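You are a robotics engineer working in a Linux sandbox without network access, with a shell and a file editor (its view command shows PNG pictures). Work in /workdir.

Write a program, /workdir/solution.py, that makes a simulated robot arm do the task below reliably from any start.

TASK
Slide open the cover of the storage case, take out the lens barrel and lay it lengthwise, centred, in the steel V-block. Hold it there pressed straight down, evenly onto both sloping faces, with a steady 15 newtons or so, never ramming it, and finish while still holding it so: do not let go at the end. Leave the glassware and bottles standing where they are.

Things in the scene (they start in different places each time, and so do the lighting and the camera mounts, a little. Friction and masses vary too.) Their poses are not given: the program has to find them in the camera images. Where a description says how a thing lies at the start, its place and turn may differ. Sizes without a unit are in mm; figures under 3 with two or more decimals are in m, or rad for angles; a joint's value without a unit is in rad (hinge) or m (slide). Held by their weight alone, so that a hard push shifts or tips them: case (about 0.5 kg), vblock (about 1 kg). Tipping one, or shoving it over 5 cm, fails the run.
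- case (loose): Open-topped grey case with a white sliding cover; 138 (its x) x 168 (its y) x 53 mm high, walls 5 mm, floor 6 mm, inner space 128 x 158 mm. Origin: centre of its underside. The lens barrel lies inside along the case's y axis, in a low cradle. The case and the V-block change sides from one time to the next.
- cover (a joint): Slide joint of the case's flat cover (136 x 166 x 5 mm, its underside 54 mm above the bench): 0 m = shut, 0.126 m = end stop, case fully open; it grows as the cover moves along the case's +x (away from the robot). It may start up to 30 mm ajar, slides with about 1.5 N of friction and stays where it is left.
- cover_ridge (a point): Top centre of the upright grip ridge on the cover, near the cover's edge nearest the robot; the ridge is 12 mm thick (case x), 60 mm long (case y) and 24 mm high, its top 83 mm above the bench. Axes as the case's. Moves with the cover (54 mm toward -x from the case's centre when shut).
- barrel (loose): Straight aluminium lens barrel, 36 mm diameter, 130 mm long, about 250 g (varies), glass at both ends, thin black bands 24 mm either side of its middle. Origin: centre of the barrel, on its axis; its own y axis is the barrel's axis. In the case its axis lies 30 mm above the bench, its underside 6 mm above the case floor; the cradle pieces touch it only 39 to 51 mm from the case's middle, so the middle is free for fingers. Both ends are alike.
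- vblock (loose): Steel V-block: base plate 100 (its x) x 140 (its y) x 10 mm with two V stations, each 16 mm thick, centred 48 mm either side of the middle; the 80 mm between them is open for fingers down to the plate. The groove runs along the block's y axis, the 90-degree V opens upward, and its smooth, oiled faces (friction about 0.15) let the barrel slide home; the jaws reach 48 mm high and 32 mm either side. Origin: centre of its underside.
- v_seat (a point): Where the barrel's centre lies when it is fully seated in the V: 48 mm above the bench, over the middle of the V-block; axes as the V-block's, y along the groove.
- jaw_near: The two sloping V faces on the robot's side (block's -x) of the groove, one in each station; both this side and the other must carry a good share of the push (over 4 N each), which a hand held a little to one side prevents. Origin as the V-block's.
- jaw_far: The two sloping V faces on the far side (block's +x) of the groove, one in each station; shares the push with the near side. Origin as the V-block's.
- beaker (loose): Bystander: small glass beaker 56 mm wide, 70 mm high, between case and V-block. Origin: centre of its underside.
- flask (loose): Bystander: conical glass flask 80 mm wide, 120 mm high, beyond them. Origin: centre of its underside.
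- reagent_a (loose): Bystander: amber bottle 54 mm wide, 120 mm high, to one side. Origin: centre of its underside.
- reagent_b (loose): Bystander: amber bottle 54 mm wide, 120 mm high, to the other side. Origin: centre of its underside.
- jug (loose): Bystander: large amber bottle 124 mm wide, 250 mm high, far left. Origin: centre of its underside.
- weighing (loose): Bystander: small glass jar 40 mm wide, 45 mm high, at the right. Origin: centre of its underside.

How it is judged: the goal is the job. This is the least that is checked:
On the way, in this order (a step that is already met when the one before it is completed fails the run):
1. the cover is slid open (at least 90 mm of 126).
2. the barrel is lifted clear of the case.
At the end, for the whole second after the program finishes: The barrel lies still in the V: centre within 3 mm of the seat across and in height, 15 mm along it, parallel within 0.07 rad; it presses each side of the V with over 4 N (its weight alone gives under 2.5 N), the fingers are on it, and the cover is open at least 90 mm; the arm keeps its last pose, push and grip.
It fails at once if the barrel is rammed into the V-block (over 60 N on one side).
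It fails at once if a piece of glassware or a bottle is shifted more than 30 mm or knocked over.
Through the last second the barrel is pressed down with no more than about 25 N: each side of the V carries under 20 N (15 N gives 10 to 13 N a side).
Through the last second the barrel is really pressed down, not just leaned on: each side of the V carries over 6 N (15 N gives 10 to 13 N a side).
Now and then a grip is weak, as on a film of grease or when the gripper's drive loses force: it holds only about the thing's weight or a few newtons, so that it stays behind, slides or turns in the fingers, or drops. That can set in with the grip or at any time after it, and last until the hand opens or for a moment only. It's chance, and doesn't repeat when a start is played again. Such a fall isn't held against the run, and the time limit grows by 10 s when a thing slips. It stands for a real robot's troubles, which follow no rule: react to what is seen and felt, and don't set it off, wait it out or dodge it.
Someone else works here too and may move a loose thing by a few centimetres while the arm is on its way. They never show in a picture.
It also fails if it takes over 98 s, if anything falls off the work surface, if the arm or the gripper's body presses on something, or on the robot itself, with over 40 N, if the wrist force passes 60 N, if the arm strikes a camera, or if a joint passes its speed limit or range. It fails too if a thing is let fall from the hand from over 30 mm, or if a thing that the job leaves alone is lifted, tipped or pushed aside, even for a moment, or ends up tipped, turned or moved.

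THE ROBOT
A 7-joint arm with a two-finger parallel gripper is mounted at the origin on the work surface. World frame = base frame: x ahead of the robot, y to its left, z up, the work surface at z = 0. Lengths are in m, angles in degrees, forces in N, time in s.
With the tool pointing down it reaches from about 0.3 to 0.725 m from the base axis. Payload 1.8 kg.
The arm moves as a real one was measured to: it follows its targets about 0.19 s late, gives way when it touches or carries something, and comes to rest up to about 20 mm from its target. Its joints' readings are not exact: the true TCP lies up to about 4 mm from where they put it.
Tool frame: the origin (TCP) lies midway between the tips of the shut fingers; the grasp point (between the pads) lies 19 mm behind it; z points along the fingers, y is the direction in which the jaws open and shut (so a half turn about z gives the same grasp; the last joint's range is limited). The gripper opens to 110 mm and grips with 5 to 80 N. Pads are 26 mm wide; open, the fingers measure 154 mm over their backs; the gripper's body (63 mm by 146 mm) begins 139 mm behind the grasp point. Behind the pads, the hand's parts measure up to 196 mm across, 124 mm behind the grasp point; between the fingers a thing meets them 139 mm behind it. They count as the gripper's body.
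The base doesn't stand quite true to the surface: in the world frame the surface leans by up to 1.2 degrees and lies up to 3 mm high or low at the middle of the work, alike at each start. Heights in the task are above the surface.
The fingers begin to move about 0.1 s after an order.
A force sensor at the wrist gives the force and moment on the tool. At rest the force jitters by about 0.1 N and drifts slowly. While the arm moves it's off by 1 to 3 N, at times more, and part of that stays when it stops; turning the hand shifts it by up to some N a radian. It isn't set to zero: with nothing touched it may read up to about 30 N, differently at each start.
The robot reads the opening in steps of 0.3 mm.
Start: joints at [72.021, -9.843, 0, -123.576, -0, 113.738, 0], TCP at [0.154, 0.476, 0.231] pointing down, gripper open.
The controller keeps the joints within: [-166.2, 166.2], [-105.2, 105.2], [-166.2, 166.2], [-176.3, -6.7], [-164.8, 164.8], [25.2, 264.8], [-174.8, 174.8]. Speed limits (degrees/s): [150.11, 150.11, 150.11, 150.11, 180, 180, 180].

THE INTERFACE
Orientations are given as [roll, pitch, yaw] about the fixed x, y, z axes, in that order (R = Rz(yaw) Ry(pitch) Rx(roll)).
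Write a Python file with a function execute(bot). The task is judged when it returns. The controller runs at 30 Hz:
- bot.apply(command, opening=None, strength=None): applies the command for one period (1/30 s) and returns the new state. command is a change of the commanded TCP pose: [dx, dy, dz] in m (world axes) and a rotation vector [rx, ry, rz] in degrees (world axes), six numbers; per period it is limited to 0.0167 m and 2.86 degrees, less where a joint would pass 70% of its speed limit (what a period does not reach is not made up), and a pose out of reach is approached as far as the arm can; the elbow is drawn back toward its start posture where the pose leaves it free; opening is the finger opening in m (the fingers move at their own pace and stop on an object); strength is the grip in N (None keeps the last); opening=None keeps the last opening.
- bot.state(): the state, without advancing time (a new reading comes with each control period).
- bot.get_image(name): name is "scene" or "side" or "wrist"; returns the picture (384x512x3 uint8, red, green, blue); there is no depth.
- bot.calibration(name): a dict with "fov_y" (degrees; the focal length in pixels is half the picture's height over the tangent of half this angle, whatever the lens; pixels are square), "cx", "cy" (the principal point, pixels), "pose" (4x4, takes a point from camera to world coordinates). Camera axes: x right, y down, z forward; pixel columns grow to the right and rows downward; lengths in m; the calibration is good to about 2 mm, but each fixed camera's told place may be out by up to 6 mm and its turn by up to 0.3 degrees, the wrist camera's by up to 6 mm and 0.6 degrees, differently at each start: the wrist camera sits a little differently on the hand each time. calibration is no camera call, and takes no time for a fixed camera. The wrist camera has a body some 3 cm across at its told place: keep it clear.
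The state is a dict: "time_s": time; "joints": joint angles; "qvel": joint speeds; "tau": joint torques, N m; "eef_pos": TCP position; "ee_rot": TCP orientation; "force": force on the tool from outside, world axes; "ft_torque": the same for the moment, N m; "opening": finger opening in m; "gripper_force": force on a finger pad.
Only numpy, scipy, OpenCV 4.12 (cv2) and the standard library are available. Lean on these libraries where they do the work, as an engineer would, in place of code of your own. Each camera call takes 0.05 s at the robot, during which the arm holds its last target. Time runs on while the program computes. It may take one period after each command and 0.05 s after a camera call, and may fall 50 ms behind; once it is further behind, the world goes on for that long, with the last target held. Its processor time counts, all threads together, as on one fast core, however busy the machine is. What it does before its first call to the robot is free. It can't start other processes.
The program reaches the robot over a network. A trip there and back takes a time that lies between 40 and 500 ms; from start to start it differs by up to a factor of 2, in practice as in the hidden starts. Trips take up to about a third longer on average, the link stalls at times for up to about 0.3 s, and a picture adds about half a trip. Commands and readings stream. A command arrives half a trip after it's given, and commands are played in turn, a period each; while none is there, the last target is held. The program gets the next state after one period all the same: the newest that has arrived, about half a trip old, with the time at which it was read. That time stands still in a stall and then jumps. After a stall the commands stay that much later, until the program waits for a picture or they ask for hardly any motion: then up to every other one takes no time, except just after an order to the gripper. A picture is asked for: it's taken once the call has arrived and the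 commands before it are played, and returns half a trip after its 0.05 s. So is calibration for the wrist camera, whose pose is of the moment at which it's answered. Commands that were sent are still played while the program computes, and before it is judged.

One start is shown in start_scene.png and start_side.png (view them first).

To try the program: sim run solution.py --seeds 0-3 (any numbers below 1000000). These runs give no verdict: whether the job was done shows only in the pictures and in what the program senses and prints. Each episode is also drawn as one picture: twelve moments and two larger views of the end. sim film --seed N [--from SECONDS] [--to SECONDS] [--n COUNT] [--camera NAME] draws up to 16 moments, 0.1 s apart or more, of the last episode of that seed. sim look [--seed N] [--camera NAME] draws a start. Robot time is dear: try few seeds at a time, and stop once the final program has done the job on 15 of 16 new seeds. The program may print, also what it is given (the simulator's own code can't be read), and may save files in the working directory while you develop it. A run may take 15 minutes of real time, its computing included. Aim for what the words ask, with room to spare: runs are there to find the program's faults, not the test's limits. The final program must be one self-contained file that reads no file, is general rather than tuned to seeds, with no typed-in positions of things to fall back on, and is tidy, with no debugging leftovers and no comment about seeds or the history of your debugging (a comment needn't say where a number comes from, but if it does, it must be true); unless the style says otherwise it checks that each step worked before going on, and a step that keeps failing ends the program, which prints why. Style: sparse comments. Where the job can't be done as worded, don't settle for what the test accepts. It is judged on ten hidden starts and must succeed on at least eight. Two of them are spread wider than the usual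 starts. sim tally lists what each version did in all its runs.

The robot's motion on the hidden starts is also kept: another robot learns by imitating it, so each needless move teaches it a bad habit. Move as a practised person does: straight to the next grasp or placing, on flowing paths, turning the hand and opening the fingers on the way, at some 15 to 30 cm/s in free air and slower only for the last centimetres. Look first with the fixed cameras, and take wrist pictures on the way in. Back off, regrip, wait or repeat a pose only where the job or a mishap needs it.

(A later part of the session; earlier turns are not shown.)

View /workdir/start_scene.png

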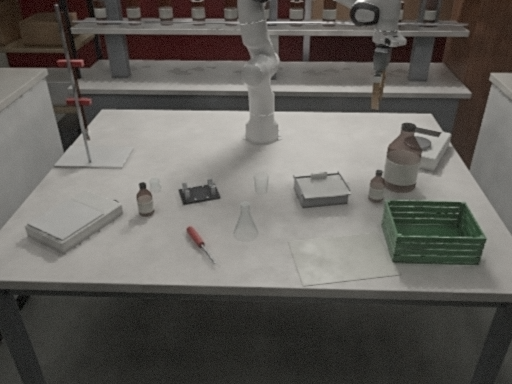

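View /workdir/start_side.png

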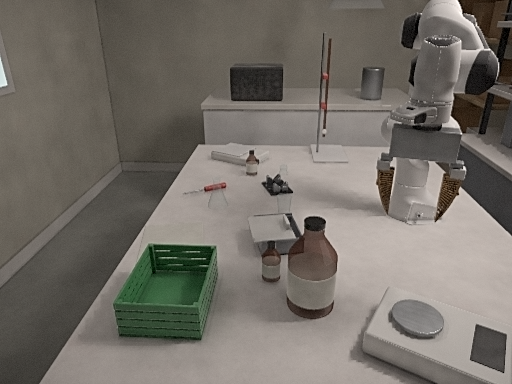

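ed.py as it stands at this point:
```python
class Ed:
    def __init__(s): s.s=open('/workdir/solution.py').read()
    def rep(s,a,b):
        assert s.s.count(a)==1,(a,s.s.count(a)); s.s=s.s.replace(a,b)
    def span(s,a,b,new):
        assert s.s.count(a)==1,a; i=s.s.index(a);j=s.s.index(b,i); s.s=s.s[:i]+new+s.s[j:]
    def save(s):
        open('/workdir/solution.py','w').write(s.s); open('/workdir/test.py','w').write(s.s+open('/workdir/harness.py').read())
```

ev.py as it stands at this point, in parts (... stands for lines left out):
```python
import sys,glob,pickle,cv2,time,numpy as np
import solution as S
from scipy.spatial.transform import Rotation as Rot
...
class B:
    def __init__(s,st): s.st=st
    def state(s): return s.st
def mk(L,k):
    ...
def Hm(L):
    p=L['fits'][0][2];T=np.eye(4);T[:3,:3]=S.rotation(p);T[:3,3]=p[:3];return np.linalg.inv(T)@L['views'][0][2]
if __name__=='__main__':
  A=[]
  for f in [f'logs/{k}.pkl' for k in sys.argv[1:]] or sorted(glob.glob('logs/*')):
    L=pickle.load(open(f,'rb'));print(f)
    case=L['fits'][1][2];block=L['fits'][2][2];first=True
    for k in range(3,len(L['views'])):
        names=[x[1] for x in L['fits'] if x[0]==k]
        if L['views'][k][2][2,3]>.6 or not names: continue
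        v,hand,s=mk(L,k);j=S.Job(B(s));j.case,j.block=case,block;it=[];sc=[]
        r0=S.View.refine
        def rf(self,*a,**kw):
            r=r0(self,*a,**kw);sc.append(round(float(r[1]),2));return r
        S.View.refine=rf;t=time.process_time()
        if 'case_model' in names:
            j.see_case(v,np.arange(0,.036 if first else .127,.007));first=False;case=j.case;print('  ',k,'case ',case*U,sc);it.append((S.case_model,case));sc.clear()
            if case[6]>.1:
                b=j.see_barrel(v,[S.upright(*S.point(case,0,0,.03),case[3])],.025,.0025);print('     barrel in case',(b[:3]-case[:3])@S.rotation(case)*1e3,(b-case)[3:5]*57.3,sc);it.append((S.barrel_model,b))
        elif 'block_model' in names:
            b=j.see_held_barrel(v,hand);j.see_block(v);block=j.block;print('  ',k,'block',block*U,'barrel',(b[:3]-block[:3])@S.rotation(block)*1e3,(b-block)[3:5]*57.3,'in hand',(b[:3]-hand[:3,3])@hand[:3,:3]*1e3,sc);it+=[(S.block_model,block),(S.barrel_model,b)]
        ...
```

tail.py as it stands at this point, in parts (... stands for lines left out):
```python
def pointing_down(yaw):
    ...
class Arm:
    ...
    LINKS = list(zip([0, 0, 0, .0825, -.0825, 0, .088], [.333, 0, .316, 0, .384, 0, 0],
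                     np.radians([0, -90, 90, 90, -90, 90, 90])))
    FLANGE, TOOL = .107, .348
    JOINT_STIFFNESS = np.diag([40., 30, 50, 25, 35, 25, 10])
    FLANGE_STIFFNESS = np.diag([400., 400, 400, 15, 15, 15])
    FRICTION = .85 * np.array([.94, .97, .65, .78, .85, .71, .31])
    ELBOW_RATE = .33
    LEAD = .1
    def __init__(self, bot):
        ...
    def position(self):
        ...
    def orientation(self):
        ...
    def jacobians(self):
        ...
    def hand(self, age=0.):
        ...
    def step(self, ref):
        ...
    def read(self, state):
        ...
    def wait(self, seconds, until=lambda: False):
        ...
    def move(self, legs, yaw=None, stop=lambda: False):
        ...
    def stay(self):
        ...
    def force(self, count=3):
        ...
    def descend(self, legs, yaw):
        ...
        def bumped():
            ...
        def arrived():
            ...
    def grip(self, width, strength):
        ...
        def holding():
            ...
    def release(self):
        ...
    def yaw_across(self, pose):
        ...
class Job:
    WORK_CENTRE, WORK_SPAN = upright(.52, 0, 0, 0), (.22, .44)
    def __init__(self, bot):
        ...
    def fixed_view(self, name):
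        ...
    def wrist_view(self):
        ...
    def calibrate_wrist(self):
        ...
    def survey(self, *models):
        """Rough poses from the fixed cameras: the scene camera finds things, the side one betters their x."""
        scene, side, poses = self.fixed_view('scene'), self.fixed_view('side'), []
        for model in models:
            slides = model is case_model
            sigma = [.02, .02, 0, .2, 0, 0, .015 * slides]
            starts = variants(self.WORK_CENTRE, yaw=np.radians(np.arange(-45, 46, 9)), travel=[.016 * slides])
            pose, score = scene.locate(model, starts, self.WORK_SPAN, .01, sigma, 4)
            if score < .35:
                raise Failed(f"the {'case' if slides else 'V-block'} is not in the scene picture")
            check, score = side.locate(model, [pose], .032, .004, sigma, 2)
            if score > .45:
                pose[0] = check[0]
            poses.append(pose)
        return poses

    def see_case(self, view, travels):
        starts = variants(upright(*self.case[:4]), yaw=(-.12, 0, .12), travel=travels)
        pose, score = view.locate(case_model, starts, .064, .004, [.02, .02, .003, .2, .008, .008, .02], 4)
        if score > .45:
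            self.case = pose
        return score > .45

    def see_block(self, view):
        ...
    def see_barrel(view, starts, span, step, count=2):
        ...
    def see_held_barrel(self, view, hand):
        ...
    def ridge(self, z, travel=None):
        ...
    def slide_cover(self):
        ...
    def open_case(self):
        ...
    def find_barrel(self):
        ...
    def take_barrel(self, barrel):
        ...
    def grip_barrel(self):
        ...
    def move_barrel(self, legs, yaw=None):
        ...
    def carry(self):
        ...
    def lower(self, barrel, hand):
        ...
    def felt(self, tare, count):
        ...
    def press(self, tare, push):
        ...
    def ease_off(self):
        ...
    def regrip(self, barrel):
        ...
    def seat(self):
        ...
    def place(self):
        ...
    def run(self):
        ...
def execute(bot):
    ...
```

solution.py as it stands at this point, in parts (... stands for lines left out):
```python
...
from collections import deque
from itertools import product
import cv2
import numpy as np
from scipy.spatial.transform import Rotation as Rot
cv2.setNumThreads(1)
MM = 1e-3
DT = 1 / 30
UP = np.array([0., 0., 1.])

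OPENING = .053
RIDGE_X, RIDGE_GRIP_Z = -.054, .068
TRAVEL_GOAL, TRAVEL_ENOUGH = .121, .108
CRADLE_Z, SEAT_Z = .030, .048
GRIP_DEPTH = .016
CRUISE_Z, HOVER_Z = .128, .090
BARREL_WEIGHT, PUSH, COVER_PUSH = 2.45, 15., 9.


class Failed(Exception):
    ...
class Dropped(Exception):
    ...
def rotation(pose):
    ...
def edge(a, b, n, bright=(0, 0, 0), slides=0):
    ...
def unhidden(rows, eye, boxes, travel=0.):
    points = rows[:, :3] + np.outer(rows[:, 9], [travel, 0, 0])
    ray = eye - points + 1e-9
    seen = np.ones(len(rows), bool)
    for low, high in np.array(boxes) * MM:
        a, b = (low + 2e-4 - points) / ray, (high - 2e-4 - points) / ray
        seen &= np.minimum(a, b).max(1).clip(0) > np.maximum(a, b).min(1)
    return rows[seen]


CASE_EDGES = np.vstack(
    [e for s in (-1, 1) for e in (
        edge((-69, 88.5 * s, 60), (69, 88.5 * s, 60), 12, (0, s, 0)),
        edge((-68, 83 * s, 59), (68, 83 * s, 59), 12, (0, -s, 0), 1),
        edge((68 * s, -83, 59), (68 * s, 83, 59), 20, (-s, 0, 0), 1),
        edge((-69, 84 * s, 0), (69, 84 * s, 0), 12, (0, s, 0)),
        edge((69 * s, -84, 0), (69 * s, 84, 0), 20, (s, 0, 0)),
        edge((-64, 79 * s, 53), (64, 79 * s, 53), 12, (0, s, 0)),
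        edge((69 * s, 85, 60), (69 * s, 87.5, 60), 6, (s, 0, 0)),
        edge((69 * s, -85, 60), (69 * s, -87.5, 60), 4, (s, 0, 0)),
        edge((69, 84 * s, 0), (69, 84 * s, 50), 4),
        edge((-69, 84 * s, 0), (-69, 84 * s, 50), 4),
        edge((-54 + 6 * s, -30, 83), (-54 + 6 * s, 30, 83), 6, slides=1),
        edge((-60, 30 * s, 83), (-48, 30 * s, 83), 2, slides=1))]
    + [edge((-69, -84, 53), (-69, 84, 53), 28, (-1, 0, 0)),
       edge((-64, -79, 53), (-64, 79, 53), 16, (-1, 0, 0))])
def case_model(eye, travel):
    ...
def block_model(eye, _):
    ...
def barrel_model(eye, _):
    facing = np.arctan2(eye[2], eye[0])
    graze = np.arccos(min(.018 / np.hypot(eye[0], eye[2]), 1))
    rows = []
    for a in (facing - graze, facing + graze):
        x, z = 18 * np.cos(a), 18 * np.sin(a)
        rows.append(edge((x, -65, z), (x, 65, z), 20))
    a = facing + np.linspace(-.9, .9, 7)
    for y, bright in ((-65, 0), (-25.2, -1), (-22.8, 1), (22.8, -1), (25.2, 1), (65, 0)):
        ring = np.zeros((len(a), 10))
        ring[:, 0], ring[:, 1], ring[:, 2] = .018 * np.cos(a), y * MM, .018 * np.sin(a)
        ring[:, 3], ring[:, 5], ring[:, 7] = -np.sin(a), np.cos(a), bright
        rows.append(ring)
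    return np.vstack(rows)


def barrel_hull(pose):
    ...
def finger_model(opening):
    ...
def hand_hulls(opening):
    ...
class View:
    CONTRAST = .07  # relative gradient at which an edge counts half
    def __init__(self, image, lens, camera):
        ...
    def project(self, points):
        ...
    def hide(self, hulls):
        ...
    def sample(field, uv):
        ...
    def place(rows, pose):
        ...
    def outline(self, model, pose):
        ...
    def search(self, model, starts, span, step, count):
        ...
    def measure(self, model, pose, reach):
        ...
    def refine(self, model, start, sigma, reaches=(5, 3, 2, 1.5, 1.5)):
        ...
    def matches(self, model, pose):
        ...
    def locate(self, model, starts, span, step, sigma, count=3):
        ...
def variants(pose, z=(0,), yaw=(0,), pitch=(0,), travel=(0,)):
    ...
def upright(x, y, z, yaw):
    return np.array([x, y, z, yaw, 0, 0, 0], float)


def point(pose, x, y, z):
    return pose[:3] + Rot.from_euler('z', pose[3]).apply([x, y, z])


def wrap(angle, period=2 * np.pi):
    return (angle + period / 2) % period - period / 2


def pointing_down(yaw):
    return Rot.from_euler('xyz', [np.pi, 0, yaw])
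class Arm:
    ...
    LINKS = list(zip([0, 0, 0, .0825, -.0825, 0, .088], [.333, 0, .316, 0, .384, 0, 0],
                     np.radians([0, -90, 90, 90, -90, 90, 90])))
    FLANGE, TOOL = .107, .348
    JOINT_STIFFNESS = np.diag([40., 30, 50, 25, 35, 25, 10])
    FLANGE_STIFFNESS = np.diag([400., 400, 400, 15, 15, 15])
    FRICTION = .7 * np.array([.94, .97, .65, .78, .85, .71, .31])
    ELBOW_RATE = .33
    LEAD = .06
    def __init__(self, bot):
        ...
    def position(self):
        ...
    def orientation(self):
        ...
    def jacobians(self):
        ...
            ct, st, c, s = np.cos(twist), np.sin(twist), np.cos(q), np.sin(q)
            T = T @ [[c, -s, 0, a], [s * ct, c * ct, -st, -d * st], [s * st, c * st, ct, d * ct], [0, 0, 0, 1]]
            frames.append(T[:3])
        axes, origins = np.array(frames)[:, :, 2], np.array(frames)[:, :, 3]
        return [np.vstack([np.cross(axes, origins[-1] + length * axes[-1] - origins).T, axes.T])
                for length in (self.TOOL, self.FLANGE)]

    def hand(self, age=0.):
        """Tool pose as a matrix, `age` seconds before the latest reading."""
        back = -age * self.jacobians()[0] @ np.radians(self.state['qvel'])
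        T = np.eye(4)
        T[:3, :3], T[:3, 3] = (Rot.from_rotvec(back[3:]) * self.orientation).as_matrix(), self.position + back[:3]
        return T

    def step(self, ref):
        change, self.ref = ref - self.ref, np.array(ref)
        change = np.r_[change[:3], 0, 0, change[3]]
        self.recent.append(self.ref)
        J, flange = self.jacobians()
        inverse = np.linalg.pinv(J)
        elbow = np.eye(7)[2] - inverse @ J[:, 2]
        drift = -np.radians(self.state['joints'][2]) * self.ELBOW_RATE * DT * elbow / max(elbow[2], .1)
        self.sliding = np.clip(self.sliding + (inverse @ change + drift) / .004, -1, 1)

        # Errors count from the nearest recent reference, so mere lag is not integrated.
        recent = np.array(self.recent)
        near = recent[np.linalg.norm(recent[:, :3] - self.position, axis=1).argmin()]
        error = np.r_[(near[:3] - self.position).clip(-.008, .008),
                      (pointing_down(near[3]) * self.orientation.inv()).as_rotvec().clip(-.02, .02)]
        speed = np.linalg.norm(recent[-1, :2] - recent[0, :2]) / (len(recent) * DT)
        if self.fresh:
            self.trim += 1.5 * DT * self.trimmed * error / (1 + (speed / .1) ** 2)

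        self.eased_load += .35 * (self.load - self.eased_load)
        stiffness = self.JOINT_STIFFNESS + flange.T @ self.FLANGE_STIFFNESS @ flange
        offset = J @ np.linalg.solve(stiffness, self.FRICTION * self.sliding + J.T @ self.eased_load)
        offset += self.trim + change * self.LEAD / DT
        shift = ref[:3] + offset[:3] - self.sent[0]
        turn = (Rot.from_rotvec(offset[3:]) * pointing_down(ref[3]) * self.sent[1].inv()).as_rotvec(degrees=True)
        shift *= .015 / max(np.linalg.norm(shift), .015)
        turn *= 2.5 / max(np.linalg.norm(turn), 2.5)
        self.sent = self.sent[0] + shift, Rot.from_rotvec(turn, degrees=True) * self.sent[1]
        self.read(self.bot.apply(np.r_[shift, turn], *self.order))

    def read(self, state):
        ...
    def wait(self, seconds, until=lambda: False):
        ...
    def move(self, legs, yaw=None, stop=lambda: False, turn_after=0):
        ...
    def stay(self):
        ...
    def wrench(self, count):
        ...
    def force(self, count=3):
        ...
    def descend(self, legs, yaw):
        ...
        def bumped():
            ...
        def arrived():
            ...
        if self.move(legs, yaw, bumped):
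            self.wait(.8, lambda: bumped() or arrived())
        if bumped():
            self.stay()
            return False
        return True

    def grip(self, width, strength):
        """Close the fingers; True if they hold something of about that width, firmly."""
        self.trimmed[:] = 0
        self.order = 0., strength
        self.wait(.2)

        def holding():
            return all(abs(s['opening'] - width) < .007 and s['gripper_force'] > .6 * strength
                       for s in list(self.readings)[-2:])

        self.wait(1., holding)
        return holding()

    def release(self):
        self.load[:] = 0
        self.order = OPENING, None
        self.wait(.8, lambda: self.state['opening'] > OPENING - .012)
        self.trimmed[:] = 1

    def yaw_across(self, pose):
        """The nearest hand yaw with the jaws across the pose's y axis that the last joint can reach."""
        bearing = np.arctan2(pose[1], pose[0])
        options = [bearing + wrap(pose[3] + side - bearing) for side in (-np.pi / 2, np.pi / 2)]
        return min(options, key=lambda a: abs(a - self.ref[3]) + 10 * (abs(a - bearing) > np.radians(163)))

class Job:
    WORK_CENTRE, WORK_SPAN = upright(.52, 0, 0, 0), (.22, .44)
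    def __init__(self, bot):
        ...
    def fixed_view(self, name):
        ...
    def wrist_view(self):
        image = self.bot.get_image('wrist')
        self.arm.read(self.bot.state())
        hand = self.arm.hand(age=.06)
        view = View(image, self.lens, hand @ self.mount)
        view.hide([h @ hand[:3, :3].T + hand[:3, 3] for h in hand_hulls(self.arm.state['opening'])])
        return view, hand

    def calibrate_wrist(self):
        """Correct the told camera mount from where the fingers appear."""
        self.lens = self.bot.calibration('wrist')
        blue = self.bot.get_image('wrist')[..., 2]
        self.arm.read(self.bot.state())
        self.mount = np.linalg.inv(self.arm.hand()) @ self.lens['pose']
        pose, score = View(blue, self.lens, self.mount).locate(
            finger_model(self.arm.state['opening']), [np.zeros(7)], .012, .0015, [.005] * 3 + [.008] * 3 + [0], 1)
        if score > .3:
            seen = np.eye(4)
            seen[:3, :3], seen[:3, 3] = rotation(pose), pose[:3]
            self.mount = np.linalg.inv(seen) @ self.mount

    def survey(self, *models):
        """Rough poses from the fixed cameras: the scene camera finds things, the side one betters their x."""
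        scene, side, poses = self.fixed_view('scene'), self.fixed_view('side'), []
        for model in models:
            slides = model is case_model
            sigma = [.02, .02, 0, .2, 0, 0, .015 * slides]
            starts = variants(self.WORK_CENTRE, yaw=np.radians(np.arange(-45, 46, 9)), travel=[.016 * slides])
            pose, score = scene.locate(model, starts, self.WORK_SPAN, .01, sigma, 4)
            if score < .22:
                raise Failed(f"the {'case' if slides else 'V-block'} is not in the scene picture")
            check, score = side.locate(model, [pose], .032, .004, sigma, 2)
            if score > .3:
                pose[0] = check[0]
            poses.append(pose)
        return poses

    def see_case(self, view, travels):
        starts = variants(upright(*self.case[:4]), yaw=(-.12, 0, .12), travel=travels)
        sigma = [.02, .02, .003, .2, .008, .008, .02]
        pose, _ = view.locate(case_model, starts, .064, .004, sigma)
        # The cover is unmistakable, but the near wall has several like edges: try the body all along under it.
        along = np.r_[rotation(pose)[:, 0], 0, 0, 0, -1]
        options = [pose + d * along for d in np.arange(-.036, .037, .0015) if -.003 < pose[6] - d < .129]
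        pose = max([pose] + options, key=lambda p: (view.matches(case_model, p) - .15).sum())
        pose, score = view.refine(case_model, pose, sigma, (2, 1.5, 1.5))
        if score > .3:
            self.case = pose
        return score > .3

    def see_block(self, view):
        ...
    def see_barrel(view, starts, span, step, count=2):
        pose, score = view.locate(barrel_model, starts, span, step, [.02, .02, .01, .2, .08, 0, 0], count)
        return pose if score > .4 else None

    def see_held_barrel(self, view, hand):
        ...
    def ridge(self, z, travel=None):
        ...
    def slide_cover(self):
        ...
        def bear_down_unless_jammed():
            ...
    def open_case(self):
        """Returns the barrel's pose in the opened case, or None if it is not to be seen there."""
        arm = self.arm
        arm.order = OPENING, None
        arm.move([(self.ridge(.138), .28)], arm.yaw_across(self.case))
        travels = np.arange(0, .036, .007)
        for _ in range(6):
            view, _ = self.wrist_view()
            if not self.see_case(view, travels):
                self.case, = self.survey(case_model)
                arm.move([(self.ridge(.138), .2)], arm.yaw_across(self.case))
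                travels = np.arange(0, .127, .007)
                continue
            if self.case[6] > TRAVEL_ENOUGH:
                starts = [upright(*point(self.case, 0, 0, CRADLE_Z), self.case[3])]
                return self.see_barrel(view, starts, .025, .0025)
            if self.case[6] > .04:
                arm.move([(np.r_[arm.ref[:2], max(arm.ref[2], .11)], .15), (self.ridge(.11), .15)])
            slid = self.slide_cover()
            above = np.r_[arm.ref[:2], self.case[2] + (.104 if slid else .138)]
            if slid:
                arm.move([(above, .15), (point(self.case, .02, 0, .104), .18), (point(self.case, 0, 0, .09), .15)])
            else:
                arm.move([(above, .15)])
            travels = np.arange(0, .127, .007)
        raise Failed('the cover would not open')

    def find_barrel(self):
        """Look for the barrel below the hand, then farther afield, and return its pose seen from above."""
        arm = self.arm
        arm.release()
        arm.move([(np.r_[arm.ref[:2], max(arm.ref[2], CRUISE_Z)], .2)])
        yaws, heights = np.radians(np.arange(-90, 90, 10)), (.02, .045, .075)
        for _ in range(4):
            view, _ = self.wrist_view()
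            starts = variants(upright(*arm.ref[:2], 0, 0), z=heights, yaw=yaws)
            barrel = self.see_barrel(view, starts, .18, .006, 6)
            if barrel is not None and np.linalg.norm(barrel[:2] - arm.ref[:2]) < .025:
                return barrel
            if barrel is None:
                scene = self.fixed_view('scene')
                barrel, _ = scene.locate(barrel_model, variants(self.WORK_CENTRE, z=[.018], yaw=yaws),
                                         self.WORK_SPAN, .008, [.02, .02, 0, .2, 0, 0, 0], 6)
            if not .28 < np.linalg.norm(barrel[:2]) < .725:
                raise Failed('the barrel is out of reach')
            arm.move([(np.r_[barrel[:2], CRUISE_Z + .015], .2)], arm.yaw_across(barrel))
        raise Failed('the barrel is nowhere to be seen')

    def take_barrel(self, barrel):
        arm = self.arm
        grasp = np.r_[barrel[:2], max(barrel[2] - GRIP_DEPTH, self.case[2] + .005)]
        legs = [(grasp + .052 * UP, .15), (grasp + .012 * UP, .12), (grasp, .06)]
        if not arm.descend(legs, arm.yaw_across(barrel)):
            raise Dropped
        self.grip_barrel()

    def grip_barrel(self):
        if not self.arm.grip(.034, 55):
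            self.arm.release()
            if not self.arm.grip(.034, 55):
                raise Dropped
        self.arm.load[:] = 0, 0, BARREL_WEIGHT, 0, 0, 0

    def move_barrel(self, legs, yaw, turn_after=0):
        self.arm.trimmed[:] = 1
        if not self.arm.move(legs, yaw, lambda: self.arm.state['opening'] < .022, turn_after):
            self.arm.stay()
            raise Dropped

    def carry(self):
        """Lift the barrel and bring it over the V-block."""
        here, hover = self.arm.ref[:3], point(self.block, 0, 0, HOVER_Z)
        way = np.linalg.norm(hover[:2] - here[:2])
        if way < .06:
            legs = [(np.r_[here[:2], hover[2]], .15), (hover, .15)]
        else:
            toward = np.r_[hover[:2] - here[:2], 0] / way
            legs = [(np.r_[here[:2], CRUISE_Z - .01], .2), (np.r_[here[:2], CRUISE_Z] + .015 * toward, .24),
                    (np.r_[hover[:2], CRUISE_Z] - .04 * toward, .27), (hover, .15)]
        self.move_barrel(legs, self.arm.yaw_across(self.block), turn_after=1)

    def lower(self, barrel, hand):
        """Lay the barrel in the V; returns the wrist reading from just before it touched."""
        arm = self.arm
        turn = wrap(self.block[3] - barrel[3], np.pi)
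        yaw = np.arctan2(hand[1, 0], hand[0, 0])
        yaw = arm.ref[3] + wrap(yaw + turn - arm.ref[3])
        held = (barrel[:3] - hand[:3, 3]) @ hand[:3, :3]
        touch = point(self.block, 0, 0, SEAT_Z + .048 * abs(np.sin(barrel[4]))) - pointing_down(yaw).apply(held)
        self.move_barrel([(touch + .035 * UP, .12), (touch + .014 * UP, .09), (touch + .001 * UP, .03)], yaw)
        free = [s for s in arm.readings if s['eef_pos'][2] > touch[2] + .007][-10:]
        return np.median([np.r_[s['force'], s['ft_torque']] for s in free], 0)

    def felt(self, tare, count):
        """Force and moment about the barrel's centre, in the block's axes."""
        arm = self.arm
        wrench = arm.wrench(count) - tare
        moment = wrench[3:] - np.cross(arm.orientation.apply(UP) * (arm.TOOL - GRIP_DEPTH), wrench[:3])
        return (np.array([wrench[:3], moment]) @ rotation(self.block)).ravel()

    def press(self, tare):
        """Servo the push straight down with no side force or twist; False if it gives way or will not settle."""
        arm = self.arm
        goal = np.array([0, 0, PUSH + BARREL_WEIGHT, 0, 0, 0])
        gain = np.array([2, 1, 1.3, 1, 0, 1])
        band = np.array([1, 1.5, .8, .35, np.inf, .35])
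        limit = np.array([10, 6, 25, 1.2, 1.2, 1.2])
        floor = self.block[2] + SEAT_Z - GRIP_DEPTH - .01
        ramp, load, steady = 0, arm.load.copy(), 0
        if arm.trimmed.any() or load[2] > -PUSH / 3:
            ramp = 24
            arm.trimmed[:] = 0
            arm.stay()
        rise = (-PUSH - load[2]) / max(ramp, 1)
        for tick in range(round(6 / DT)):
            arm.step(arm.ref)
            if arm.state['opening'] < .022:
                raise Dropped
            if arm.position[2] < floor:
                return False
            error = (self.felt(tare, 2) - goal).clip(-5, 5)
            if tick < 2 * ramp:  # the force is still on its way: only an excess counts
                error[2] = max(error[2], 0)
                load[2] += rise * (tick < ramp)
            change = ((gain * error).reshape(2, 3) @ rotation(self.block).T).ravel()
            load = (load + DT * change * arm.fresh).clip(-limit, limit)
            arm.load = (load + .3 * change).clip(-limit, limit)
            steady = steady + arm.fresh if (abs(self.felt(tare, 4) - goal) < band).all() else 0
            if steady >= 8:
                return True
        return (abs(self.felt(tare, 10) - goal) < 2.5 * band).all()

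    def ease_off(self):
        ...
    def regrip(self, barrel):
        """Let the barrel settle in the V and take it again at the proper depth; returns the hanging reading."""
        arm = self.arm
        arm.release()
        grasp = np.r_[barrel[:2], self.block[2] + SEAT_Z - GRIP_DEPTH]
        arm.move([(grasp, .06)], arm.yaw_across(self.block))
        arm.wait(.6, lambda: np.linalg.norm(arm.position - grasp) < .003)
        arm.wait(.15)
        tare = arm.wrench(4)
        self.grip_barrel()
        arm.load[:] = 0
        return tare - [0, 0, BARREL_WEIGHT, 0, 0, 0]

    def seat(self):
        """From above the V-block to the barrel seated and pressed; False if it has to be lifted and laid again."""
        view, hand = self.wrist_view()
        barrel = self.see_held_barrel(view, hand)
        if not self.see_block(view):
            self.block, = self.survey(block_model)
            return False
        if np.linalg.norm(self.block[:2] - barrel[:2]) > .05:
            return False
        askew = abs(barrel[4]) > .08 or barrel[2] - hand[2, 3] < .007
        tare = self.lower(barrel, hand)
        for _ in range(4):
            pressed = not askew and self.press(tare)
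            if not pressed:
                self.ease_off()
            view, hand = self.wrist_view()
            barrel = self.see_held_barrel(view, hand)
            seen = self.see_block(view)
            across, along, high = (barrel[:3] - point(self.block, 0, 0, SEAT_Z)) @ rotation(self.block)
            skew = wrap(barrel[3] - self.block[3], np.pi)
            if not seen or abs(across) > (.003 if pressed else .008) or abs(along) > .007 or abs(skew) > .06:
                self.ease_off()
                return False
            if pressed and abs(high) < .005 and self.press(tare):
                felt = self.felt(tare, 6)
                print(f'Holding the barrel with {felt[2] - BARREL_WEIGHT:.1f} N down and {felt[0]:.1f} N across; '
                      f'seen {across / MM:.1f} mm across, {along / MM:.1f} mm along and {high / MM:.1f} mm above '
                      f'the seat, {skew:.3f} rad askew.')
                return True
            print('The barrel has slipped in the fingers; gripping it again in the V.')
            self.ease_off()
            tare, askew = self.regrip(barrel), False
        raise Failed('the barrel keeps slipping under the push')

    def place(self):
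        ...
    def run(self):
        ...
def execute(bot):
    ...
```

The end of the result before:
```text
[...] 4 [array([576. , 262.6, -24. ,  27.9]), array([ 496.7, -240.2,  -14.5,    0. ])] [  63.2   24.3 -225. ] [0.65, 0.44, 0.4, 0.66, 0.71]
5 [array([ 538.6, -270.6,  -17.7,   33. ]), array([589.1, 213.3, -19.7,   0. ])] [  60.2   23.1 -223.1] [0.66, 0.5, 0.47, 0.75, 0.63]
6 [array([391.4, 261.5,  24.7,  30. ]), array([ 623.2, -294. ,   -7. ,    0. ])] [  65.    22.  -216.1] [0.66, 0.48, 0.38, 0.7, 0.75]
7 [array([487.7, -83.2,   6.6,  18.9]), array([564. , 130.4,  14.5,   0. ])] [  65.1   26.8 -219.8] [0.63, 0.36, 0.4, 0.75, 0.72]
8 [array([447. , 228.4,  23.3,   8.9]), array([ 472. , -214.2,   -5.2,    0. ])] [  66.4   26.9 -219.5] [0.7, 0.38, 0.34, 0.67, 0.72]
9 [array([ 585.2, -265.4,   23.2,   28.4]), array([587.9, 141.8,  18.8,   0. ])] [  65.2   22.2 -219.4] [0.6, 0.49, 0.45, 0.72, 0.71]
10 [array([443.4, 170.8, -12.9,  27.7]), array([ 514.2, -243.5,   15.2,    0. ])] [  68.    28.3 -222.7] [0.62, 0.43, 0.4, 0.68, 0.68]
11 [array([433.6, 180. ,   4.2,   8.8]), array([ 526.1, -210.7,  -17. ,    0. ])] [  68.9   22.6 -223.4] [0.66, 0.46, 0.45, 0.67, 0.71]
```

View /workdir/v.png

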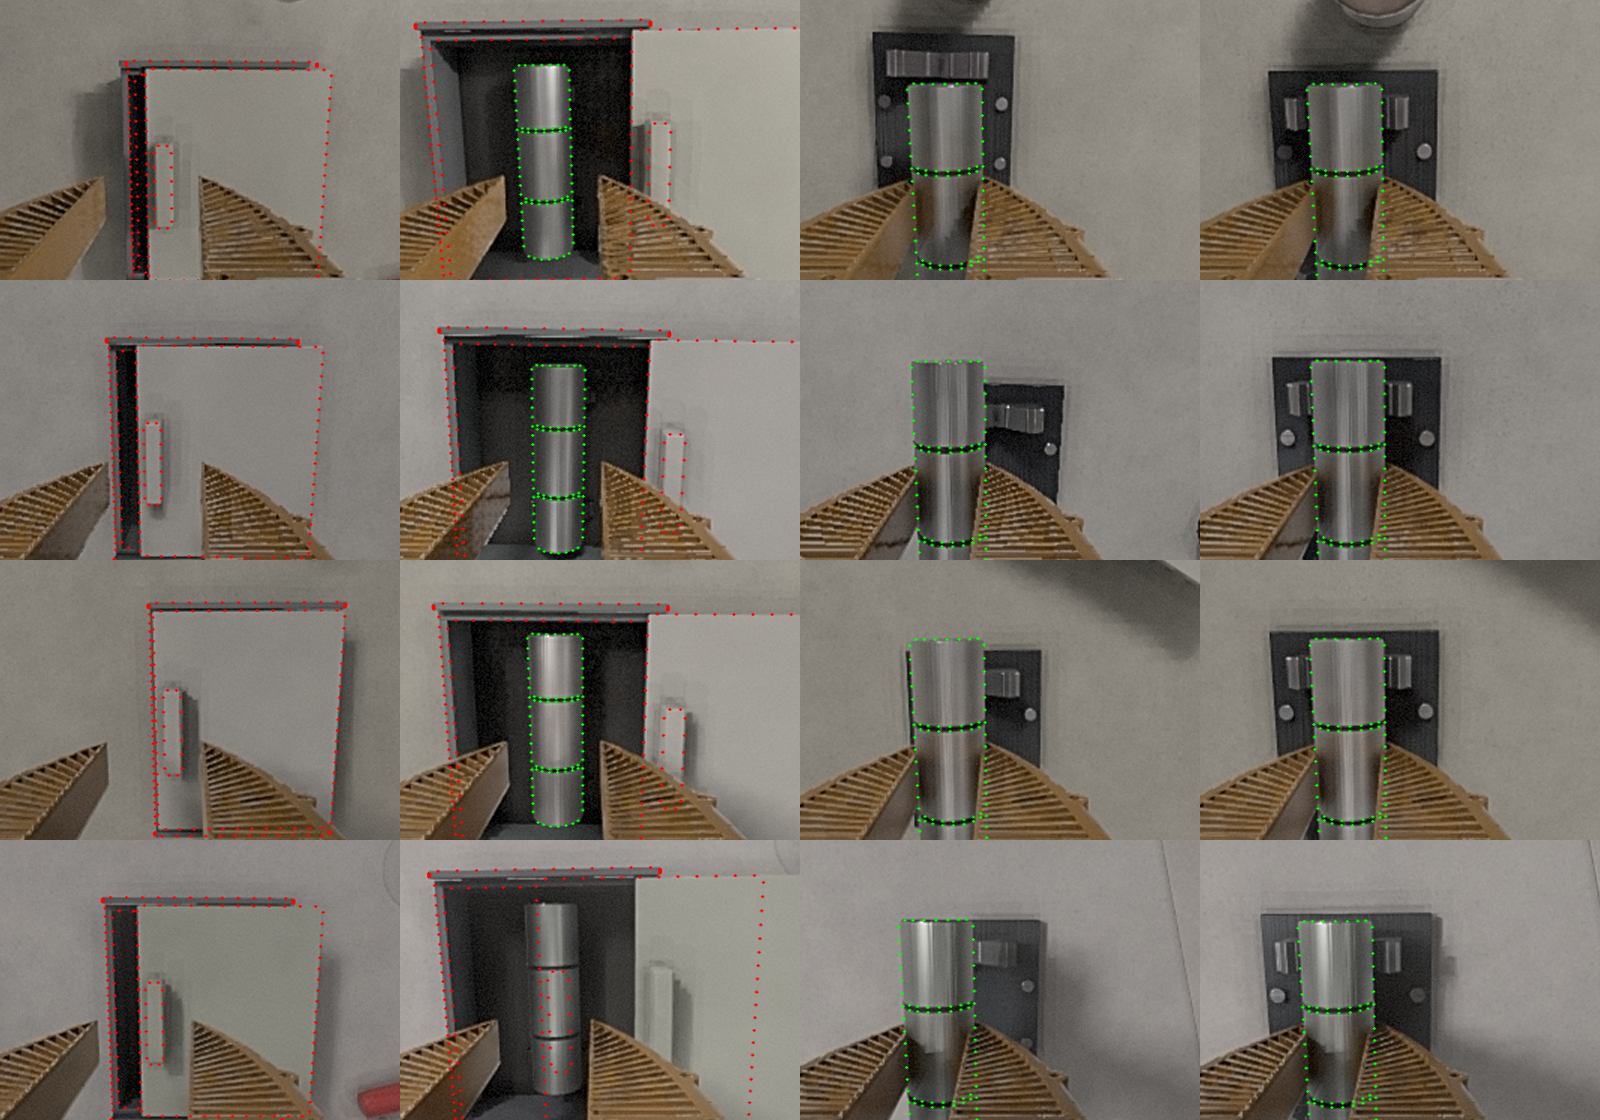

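```bash
cd /workdir; sed -i "s/block=L\['fits'\]\[2\]\[2\]/block=L['fits'][3][2]/" ev.py; python3 - <<'E'
from ed import Ed
e=Ed()
e.rep("(-69, 84, 53), 28,","(-69, 84, 53), 18,");e.rep("(-64, 79, 53), 16,","(-64, 79, 53), 18,")
e.rep("87.5, 60), 6,","87.5, 60), 8,")
e.span("        # The cover is unmistakable","        pose, score = view.refine(case_model","""        # Many like edges run across the slide: try the cover all along it, then the body under the cover.
        for shift, reach in (([0, 0, 0], .126), (-rotation(pose)[:, 0], .036)):
            options = [pose + d * np.r_[shift, 0, 0, 0, 1] for d in np.arange(-reach, reach, .0015)
                       if travels[0] - .003 < pose[6] + d < travels[-1] + .003]
            pose = max([pose] + options, key=lambda p: (view.matches(case_model, p) - .15).sum())
""")
e.save()
E
python3 ev.py; cat > t10.py <<'E'
from ev import *
for f in sorted(glob.glob('logs/*')):
    L=pickle.load(open(f,'rb'))
    for k in (4,len(L['views'])-1):
        v,hand,s=mk(L,k);F={x[1]:x[2] for x in L['fits'] if x[0]==k};b=F['barrel_model'].copy()
        b[2]=F['case_model'][2]+.03 if k==4 else F['block_model'][2]+.048;b[4]=0
        b,_=v.refine(S.barrel_model,b,[.01,.01,0,.1,0,0,0],(3,2,2))
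        rows,uv,n,off,st=v.measure(S.barrel_model,b,3);o=[]
        R=S.rotation(b)
        for y in (-65,-25.2,-22.8,22.8,25.2,65):
            m=abs(rows[:,1]*1e3-y)<.01;P=v.place(rows[m],b);g=((v.project(P+R[:,1]*1e-3)-uv[m])*n[m]).sum(1);o.append(np.median(off[m]/g))
        for sg in (-1,1):
            m=(rows[:,4]>.9)&(rows[:,0]*sg>0);P=v.place(rows[m],b);g=((v.project(P+sg*R[:,0]*1e-3)-uv[m])*n[m]).sum(1);o.append(np.median(off[m]/g))
        print(f,k,np.array(o))
E
python3 t10.py
```

View /workdir/v.png

```text
logs/16900.pkl
   3 case  [ 508.7 -168.7   -2.2   22.9   -0.1    0.4   17.6] [0.53, 0.43, 0.34, 0.54]
   4 case  [ 511.4 -160.    -3.    22.7    0.2    0.4  126.1] [0.51, 0.44, 0.2, 0.51]
     barrel in case [ 1.  -0.8 32.6] [-0.1  1.5] [0.71, 0.35]
   5 block [439.9 259.    1.8 -16.6  -0.    0.    0. ] barrel [ 14.2 -27.6 103.5] [1.6 2.1] in hand [ -1.5   0.5 -17.7] [0.67, 0.38, 0.72, 0.4, 0.37]
   6 block [434.  258.7   2.  -16.4  -0.   -0.    0. ] barrel [ 0.6 -1.3 51.1] [-0.2  1.7] in hand [ -1.6   0.3 -17.6] [0.69, 0.34, 0.71, 0.31, 0.25]
logs/17668.pkl
   3 case  [528.  137.7  -1.9 -19.    0.3  -0.1  19.8] [0.59, 0.39, 0.42, 0.59]
   4 case  [522.3 139.9  -0.8 -19.1   0.3   0.2 125.6] [0.38, 0.32, 0.28, 0.49]
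     barrel in case [-0.6  1.7 31.1] [-0.3  1. ] [0.58, 0.35]
   5 block [ 450.7 -289.7   -1.1  -20.7   -0.     0.     0. ] barrel [-21.1  21.7 106.2] [1.6 0.9] in hand [  3.4   0.3 -19.7] [0.65, 0.45, 0.74, 0.32, 0.35]
   6 block [ 447.9 -286.2   -2.2  -20.8   -0.1   -0.     0. ] barrel [ 0.4  2.9 48.4] [-0.1  0.6] in hand [  3.4  -0.1 -19.8] [0.72, 0.43, 0.38, 0.76, 0.37]
logs/98455.pkl
   3 case  [465.  197.2   0.2 -20.7   0.1   0.    1.4] [0.57, 0.37, 0.35, 0.56]
   4 case  [463.1 198.3  -0.  -20.8   0.4   0.1 125.4] [0.47, 0.36, 0.32, 0.56]
     barrel in case [-0.2  6.6 33.8] [-0.2  2.2] [0.72, 0.33]
   5 block [493.5 -77.5  -2.2  10.   -0.   -0.    0. ] barrel [ -7.1  13.  108. ] [-0.1  2.1] in hand [  4.    0.3 -17.9] [0.63, 0.47, 0.76, 0.33, 0.28]
   6 block [492.5 -75.5  -0.9   9.9   0.   -0.    0. ] barrel [ 0.1  0.5 49.9] [-0.4  1.6] in hand [  4.    0.  -17.8] [0.73, 0.37, 0.74, 0.37, 0.36]
logs/992.pkl
   3 case  [ 569.6 -185.5   -3.5    8.8    0.     0.2   23.3] [0.63, 0.41, 0.45, 0.63]
   4 case  [ 565.7 -180.6   -3.4    8.9    0.1    0.3  122.3] [0.42, 0.23, 0.31, 0.57]
     barrel in case [-0.2  4.3 30.2] [-0.   0.9] [0.6, 0.36]
   9 block [579.2 227.2   0.5  -4.6   0.   -0.    0. ] barrel [ -9.8   4.9 103.8] [0.6 0.6] in hand [  2.4   0.3 -19.3] [0.62, 0.46, 0.63, 0.24, 0.3]
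   10 block [577.4 226.9   0.6  -4.7   0.   -0.    0. ] barrel [ 0.1  1.1 48. ] [0.2 0.7] in hand [  1.9  -0.1 -18.6] [0.69, 0.49, 0.67, 0.31, 0.2]
logs/16900.pkl 4 [ 0.1 -0.5  0.  -0.4 -0.1  0.5  0.4  0.4]
logs/16900.pkl 6 [-0.2 -0.2 -0.  -0.1 -0.   1.2  0.2  0.5]
logs/17668.pkl 4 [ 0.2 -0.6  0.1 -0.3  0.   1.8 -0.3 -0.2]
logs/17668.pkl 6 [ 0.5 -0.1 -0.  -0.3  0.1  0.2  0.1  0.1]
logs/98455.pkl 4 [ 0.2 -0.6 -0.  -0.4  0.   0.5  0.4  0.4]
logs/98455.pkl 6 [ 0.4 -0.2 -0.2 -0.2 -0.1  0.4  0.2  0.3]
logs/992.pkl 4 [ 0.4 -0.4  0.1 -0.3  0.1  0.1  0.2  0.1]
logs/992.pkl 10 [ 0.8 -0.2  0.1 -0.2  0.1  0.2 -0.  -0. ]
```

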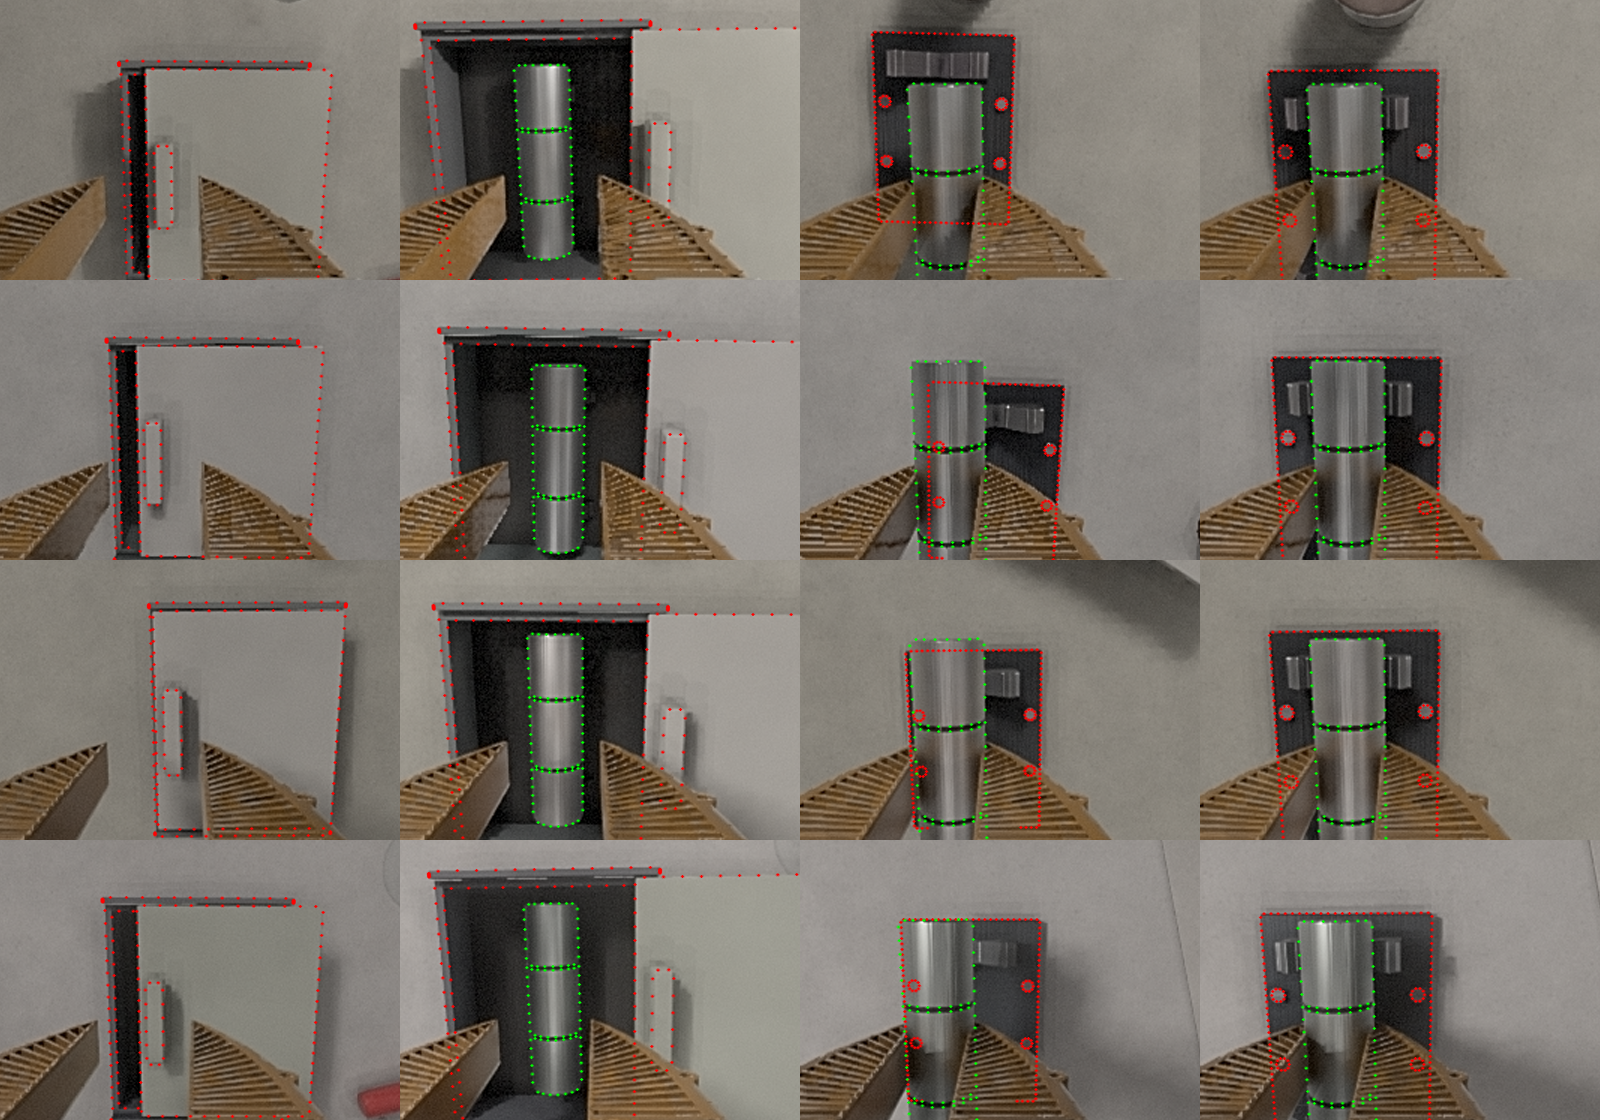

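```bash
cd /workdir; python3 - <<'E'
from ed import Ed
e=Ed()
e.rep(".121, .108",".119, .107")
e.rep("x, z = 18 * np.cos(a), 18 * np.sin(a)","x, z = 18.2 * np.cos(a), 18.2 * np.sin(a)")
e.rep("((-65, 0), (-25.2, -1), (-22.8, 1), (22.8, -1), (25.2, 1), (65, 0))","((-65, 0), (-25.4, -1), (-22.6, 1), (22.6, -1), (25.4, 1), (65, 0))")
e.span("    def hand(self, age","    def step(self","""    def hand(self):
        return transform(self.orientation.as_matrix(), self.position)

    def speed(self):
        return np.linalg.norm(self.jacobians()[0][:3] @ np.radians(self.state['qvel']))

""")
e.rep("def wrap(angle","""def transform(R, position):
    return np.vstack([np.c_[R, position], [0, 0, 0, 1]])


def wrap(angle""")
e.rep("""        image = self.bot.get_image('wrist')
        self.arm.read(self.bot.state())
        hand = self.arm.hand(age=.06)
""","""        self.arm.wait(.6, lambda: self.arm.speed() < .06)
        image = self.bot.get_image('wrist')
        self.arm.read(self.bot.state())
        hand = self.arm.hand()
""")
e.span("        if score > .3:\n            seen","    def survey","""        if score > .35:
            self.mount = np.linalg.inv(transform(rotation(pose), pose[:3])) @ self.mount

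""")
e.rep("""            if score > .3:
                pose[0] = check[0]
""","""            if score > .3:
                pose[[0, 6]] = check[[0, 6]]
""")
e.rep("""        if score > .3:
            self.case = pose
        return score > .3
""","""        if score > .35:
            self.case = pose
        return score > .35
""")
e.rep("""        if score > .3:
            self.block = pose
        return score > .3
""","""        if score > .45:
            self.block = pose
        return score > .45
""")
e.rep("if score > .4 else","if score > .45 else")
e.span("    def grip(self, width","    def release","""    def grip(self, width, strength):
        \"\"\"Close the fingers; True if they stop on something of about that width.\"\"\"
        self.trimmed[:] = 0
        self.order = 0., strength
        self.wait(.2)

        def holding():
            before, now = self.readings[-2]['opening'], self.state['opening']
            return abs(now - width) < .007 and abs(now - before) < .001 and self.state['gripper_force'] > 1

        self.wait(1., holding)
        return holding()

    def grip_is_weak(self):
        return all(s['gripper_force'] < .6 * self.order[1] for s in list(self.readings)[-2:])

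    def grip_is_empty(self):
        return self.state['opening'] < .022

""")
e.rep("self.order = OPENING, None\n        self.wait(.8","self.order = OPENING, self.order[1]\n        self.wait(.8")
e.rep("""                arm.move([(above, .15), (point(self.case, .02, 0, .104), .18), (point(self.case, 0, 0, .09), .15)])
            else:
                arm.move([(above, .15)])
            travels = np.arange(0, .127, .007)
""","""                arm.move([(above, .15), (point(self.case, .02, 0, .104), .18), (point(self.case, 0, 0, .09), .15)])
            else:
                print('The ridge is not between the fingers; looking again.')
                arm.move([(above, .15)])
            travels = np.arange(0, .127, .007)
""")
e.span("    def find_barrel","    def lower(","""    def find_barrel(self):
        \"\"\"Look for the barrel below the hand, then farther afield, until it is seen lying still from above.\"\"\"
        arm = self.arm
        arm.release()
        arm.move([(np.r_[arm.ref[:2], CRUISE_Z], .2)])
        yaws, last = np.radians(np.arange(-90, 90, 6)), None
        for _ in range(8):
            view, _ = self.wrist_view()
            barrel = None
            if last is not None:
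                barrel = self.see_barrel(view, variants(last, z=(-.01, 0, .01), yaw=(-.1, 0, .1)), .04, .003, 3)
                if barrel is not None and np.linalg.norm(barrel[:2] - last[:2]) < .006:
                    return barrel
            if barrel is None:
                starts = variants(upright(*arm.ref[:2], 0, 0), z=(.018, .033, .05, .074), yaw=yaws)
                barrel = self.see_barrel(view, starts, .16, .004, 12)
            if barrel is None:
                barrel = self.spot_barrel(yaws)
            if not .28 < np.linalg.norm(barrel[:2]) < .73:
                raise Failed('the barrel is out of reach')
            last, yaw = barrel, arm.yaw_across(barrel)
            if np.linalg.norm(barrel[:2] - arm.ref[:2]) > .012 or abs(yaw - arm.ref[3]) > .1:
                arm.move([(np.r_[barrel[:2], CRUISE_Z + .01], .2)], yaw)
        raise Failed('the barrel cannot be found lying still')

    def spot_barrel(self, yaws):
        \"\"\"The scene camera's best guess at a barrel on the open bench.\"\"\"
        scene = self.fixed_view('scene')
        scene.hide([np.array([point(self.case, *p) for p in product((-.07, .19), (-.09, .09), (0, .06))]),
                    np.array([point(self.block, *p) for p in product((-.052, .052), (-.072, .072), (0, .01))])])
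        return scene.locate(barrel_model, variants(self.WORK_CENTRE, z=[.018], yaw=yaws),
                            self.WORK_SPAN, .006, [.02, .02, 0, .2, 0, 0, 0], 10)[0]

    def take_barrel(self, barrel):
        arm = self.arm
        grasp = np.r_[barrel[:2], max(barrel[2] - GRIP_DEPTH, self.case[2] + .005)]
        legs = [(grasp + .052 * UP, .15), (grasp + .012 * UP, .12), (grasp, .06)]
        if not arm.descend(legs, arm.yaw_across(barrel)):
            raise Dropped
        self.grip_barrel()

    def grip_barrel(self):
        if not self.arm.grip(.034, 55):
            raise Dropped

    def move_barrel(self, legs, yaw, stop, turn_after=0):
        arm = self.arm
        arm.trimmed[:] = 1
        arm.load[:] = 0, 0, BARREL_WEIGHT, 0, 0, 0
        done = arm.move(legs, yaw, lambda: arm.grip_is_empty() or stop(), turn_after)
        if arm.grip_is_empty():
            raise Dropped
        return done

    def carry(self):
        \"\"\"Lift the barrel and bring it over the V-block; a grip that weakens at lift-off is taken again.\"\"\"
        arm = self.arm
        here, hover = arm.ref[:3], point(self.block, 0, 0, HOVER_Z)
        way = np.linalg.norm(hover[:2] - here[:2])
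        if way < .08:
            legs = [(np.r_[here[:2], hover[2]], .15), (hover, .15)]
        else:
            toward = np.r_[hover[:2] - here[:2], 0] / way
            legs = [(np.r_[here[:2], CRUISE_Z - .01], .2), (np.r_[here[:2], CRUISE_Z] + .015 * toward, .24),
                    (np.r_[hover[:2], CRUISE_Z] - .04 * toward, .27), (hover, .15)]
        for _ in range(4):
            if self.move_barrel(legs, arm.yaw_across(self.block), turn_after=1,
                                stop=lambda: arm.grip_is_weak() and arm.ref[2] < min(here[2] + .035, .07)):
                return
            print('The grip is weak; setting the barrel back and gripping it again.')
            arm.move([(here, .1)])
            arm.release()
            self.grip_barrel()
        raise Failed('the grip stays too weak to lift the barrel')

""")
e.rep('''"""Lay the barrel in the V; returns the wrist reading from just before it touched."""''','''"""Lay the barrel in the V; returns the wrist reading from just before it touched, None if it hit early."""''')
e.rep("""        self.move_barrel([(touch + .035 * UP, .12), (touch + .014 * UP, .09), (touch + .001 * UP, .03)], yaw)
""","""        legs = [(touch + .035 * UP, .12), (touch + .014 * UP, .09), (touch, .03)]
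        rest = arm.force(6)
        if not self.move_barrel(legs, yaw, lambda: arm.force(2)[2] - rest[2] > 7):
            arm.stay()
            if arm.position[2] > touch[2] + .01:
                return None
""")
e.rep("""            if arm.state['opening'] < .022:
                raise Dropped
            if arm.position[2] < floor:
""","""            if arm.grip_is_empty():
                raise Dropped
            if arm.position[2] < floor or arm.grip_is_weak():
""")
e.rep("""        self.grip_barrel()
        arm.load[:] = 0
        return tare""","""        self.grip_barrel()
        return tare""")
e.rep("abs(barrel[4]) > .08 or","abs(barrel[4]) > .1 or")
e.rep("""        tare = self.lower(barrel, hand)
""","""        tare = self.lower(barrel, hand)
        if tare is None:
            return False
""")
e.save()
E
cat > t11.py <<'E'
from ev import *
L=pickle.load(open('logs/992.pkl','rb'))
for k in (5,7,8):
    v,hand,s=mk(L,k);t=time.process_time()
    st=S.variants(S.upright(*hand[:2,3],0,0),z=(.018,.033,.05,.074),yaw=np.radians(np.arange(-90,90,6)))
    P=v.search(S.barrel_model,st,.16,.004,12);print(time.process_time()-t,[round(float(v.refine(S.barrel_model,p,[.02,.02,.01,.2,.08,0,0])[1]),2) for p in P])
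E
python3 t11.py; rm logs/*; sim run test.py --seeds 4-9
```

```text
1.9976658590000003 [0.58, 0.35, 0.34, 0.27, 0.22, 0.31, 0.24, 0.21, 0.43, 0.24, 0.17, 0.21]
2.0099029689999997 [0.51, 0.31, 0.29, 0.29, 0.18, 0.36, 0.23, 0.31, 0.21, 0.17, 0.17, 0.22]
2.1045656799999994 [0.58, 0.35, 0.31, 0.3, 0.23, 0.33, 0.48, 0.2, 0.17, 0.19, 0.34, 0.21]
seed 4: ran (24.97 s, 0.26 s of it while the program computed)
  peaks (forces smoothed over 0.04 s; joint_speed as a share of its limit): {'wrist_N': 15.38, 'joint_speed': 0.2}
  printed:
    The cover is open 126 mm.
    The grip is weak; setting the barrel back and gripping it again.
    Holding the barrel with 15.6 N down and -0.7 N across; seen 0.3 mm across, -0.4 mm along and 0.2 mm above the seat, 0.002 rad askew.
    done at 22.3; force change after [ 0.4 -0.3 -0.2]
    log 14469
seed 5: ran (23.57 s, 0.45 s of it while the program computed)
  peaks (forces smoothed over 0.04 s; joint_speed as a share of its limit): {'wrist_N': 14.73, 'joint_speed': 0.33}
  printed:
    The cover is open 120 mm.
    Holding the barrel with 14.9 N down and 0.0 N across; seen 0.3 mm across, 0.8 mm along and 1.7 mm above the seat, -0.001 rad askew.
    done at 21.0; force change after [0.1 0.1 0.1]
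    log 4692
seed 6: ran (21.92 s, 0.39 s of it while the program computed)
  peaks (forces smoothed over 0.04 s; joint_speed as a share of its limit): {'wrist_N': 14.44, 'joint_speed': 0.43}
  printed:
    The cover is open 122 mm.
    Holding the barrel with 14.6 N down and -0.1 N across; seen 0.2 mm across, 0.3 mm along and 1.7 mm above the seat, 0.001 rad askew.
    done at 19.5; force change after [-0.  -0.   0.2]
    log 67
seed 7: ran (21.92 s, 0.34 s of it while the program computed)
  peaks (forces smoothed over 0.04 s; joint_speed as a share of its limit): {'wrist_N': 15.25, 'joint_speed': 0.28}
  printed:
    The cover is open 122 mm.
    Holding the barrel with 15.8 N down and -0.2 N across; seen 0.3 mm across, -0.5 mm along and 2.7 mm above the seat, -0.002 rad askew.
    done at 19.3; force change after [-0.3 -0.1  0.1]
    log 92443
seed 8: ran (21.78 s, 0.5 s of it while the program computed)
  peaks (forces smoothed over 0.04 s; joint_speed as a share of its limit): {'wrist_N': 16.7, 'joint_speed': 0.39}; upsets: ['vblock was moved 16 mm at 13.7 s']
  printed:
    The cover is open 125 mm.
    Holding the barrel with 15.0 N down and 0.2 N across; seen 0.5 mm across, -4.1 mm along and 0.9 mm above the seat, 0.002 rad askew.
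    done at 19.3; force change after [ 0.1 -0.  -0.3]
    log 31498
seed 9: ran (22.52 s, 0.36 s of it while the program computed)
  peaks (forces smoothed over 0.04 s; joint_speed as a share of its limit): {'wrist_N': 15.36, 'joint_speed': 0.35}; upsets: ['vblock was moved 22 mm at 14.8 s']
  printed:
    The cover is open 121 mm.
    Holding the barrel with 15.7 N down and -0.6 N across; seen 0.3 mm across, -2.1 mm along and 2.0 mm above the seat, 0.002 rad askew.
    done at 20.1; force change after [ 0.1  0.1 -0.3]
    log 5818
seed 4 drawn, picture: /workdir/pics/film_26_4.png
seed 5 drawn, picture: /workdir/pics/film_26_5.png
seed 6 drawn, picture: /workdir/pics/film_26_6.png
seed 7 drawn, picture: /workdir/pics/film_26_7.png
seed 8 drawn, picture: /workdir/pics/film_26_8.png
seed 9 drawn, picture: /workdir/pics/film_26_9.png
6 run
```

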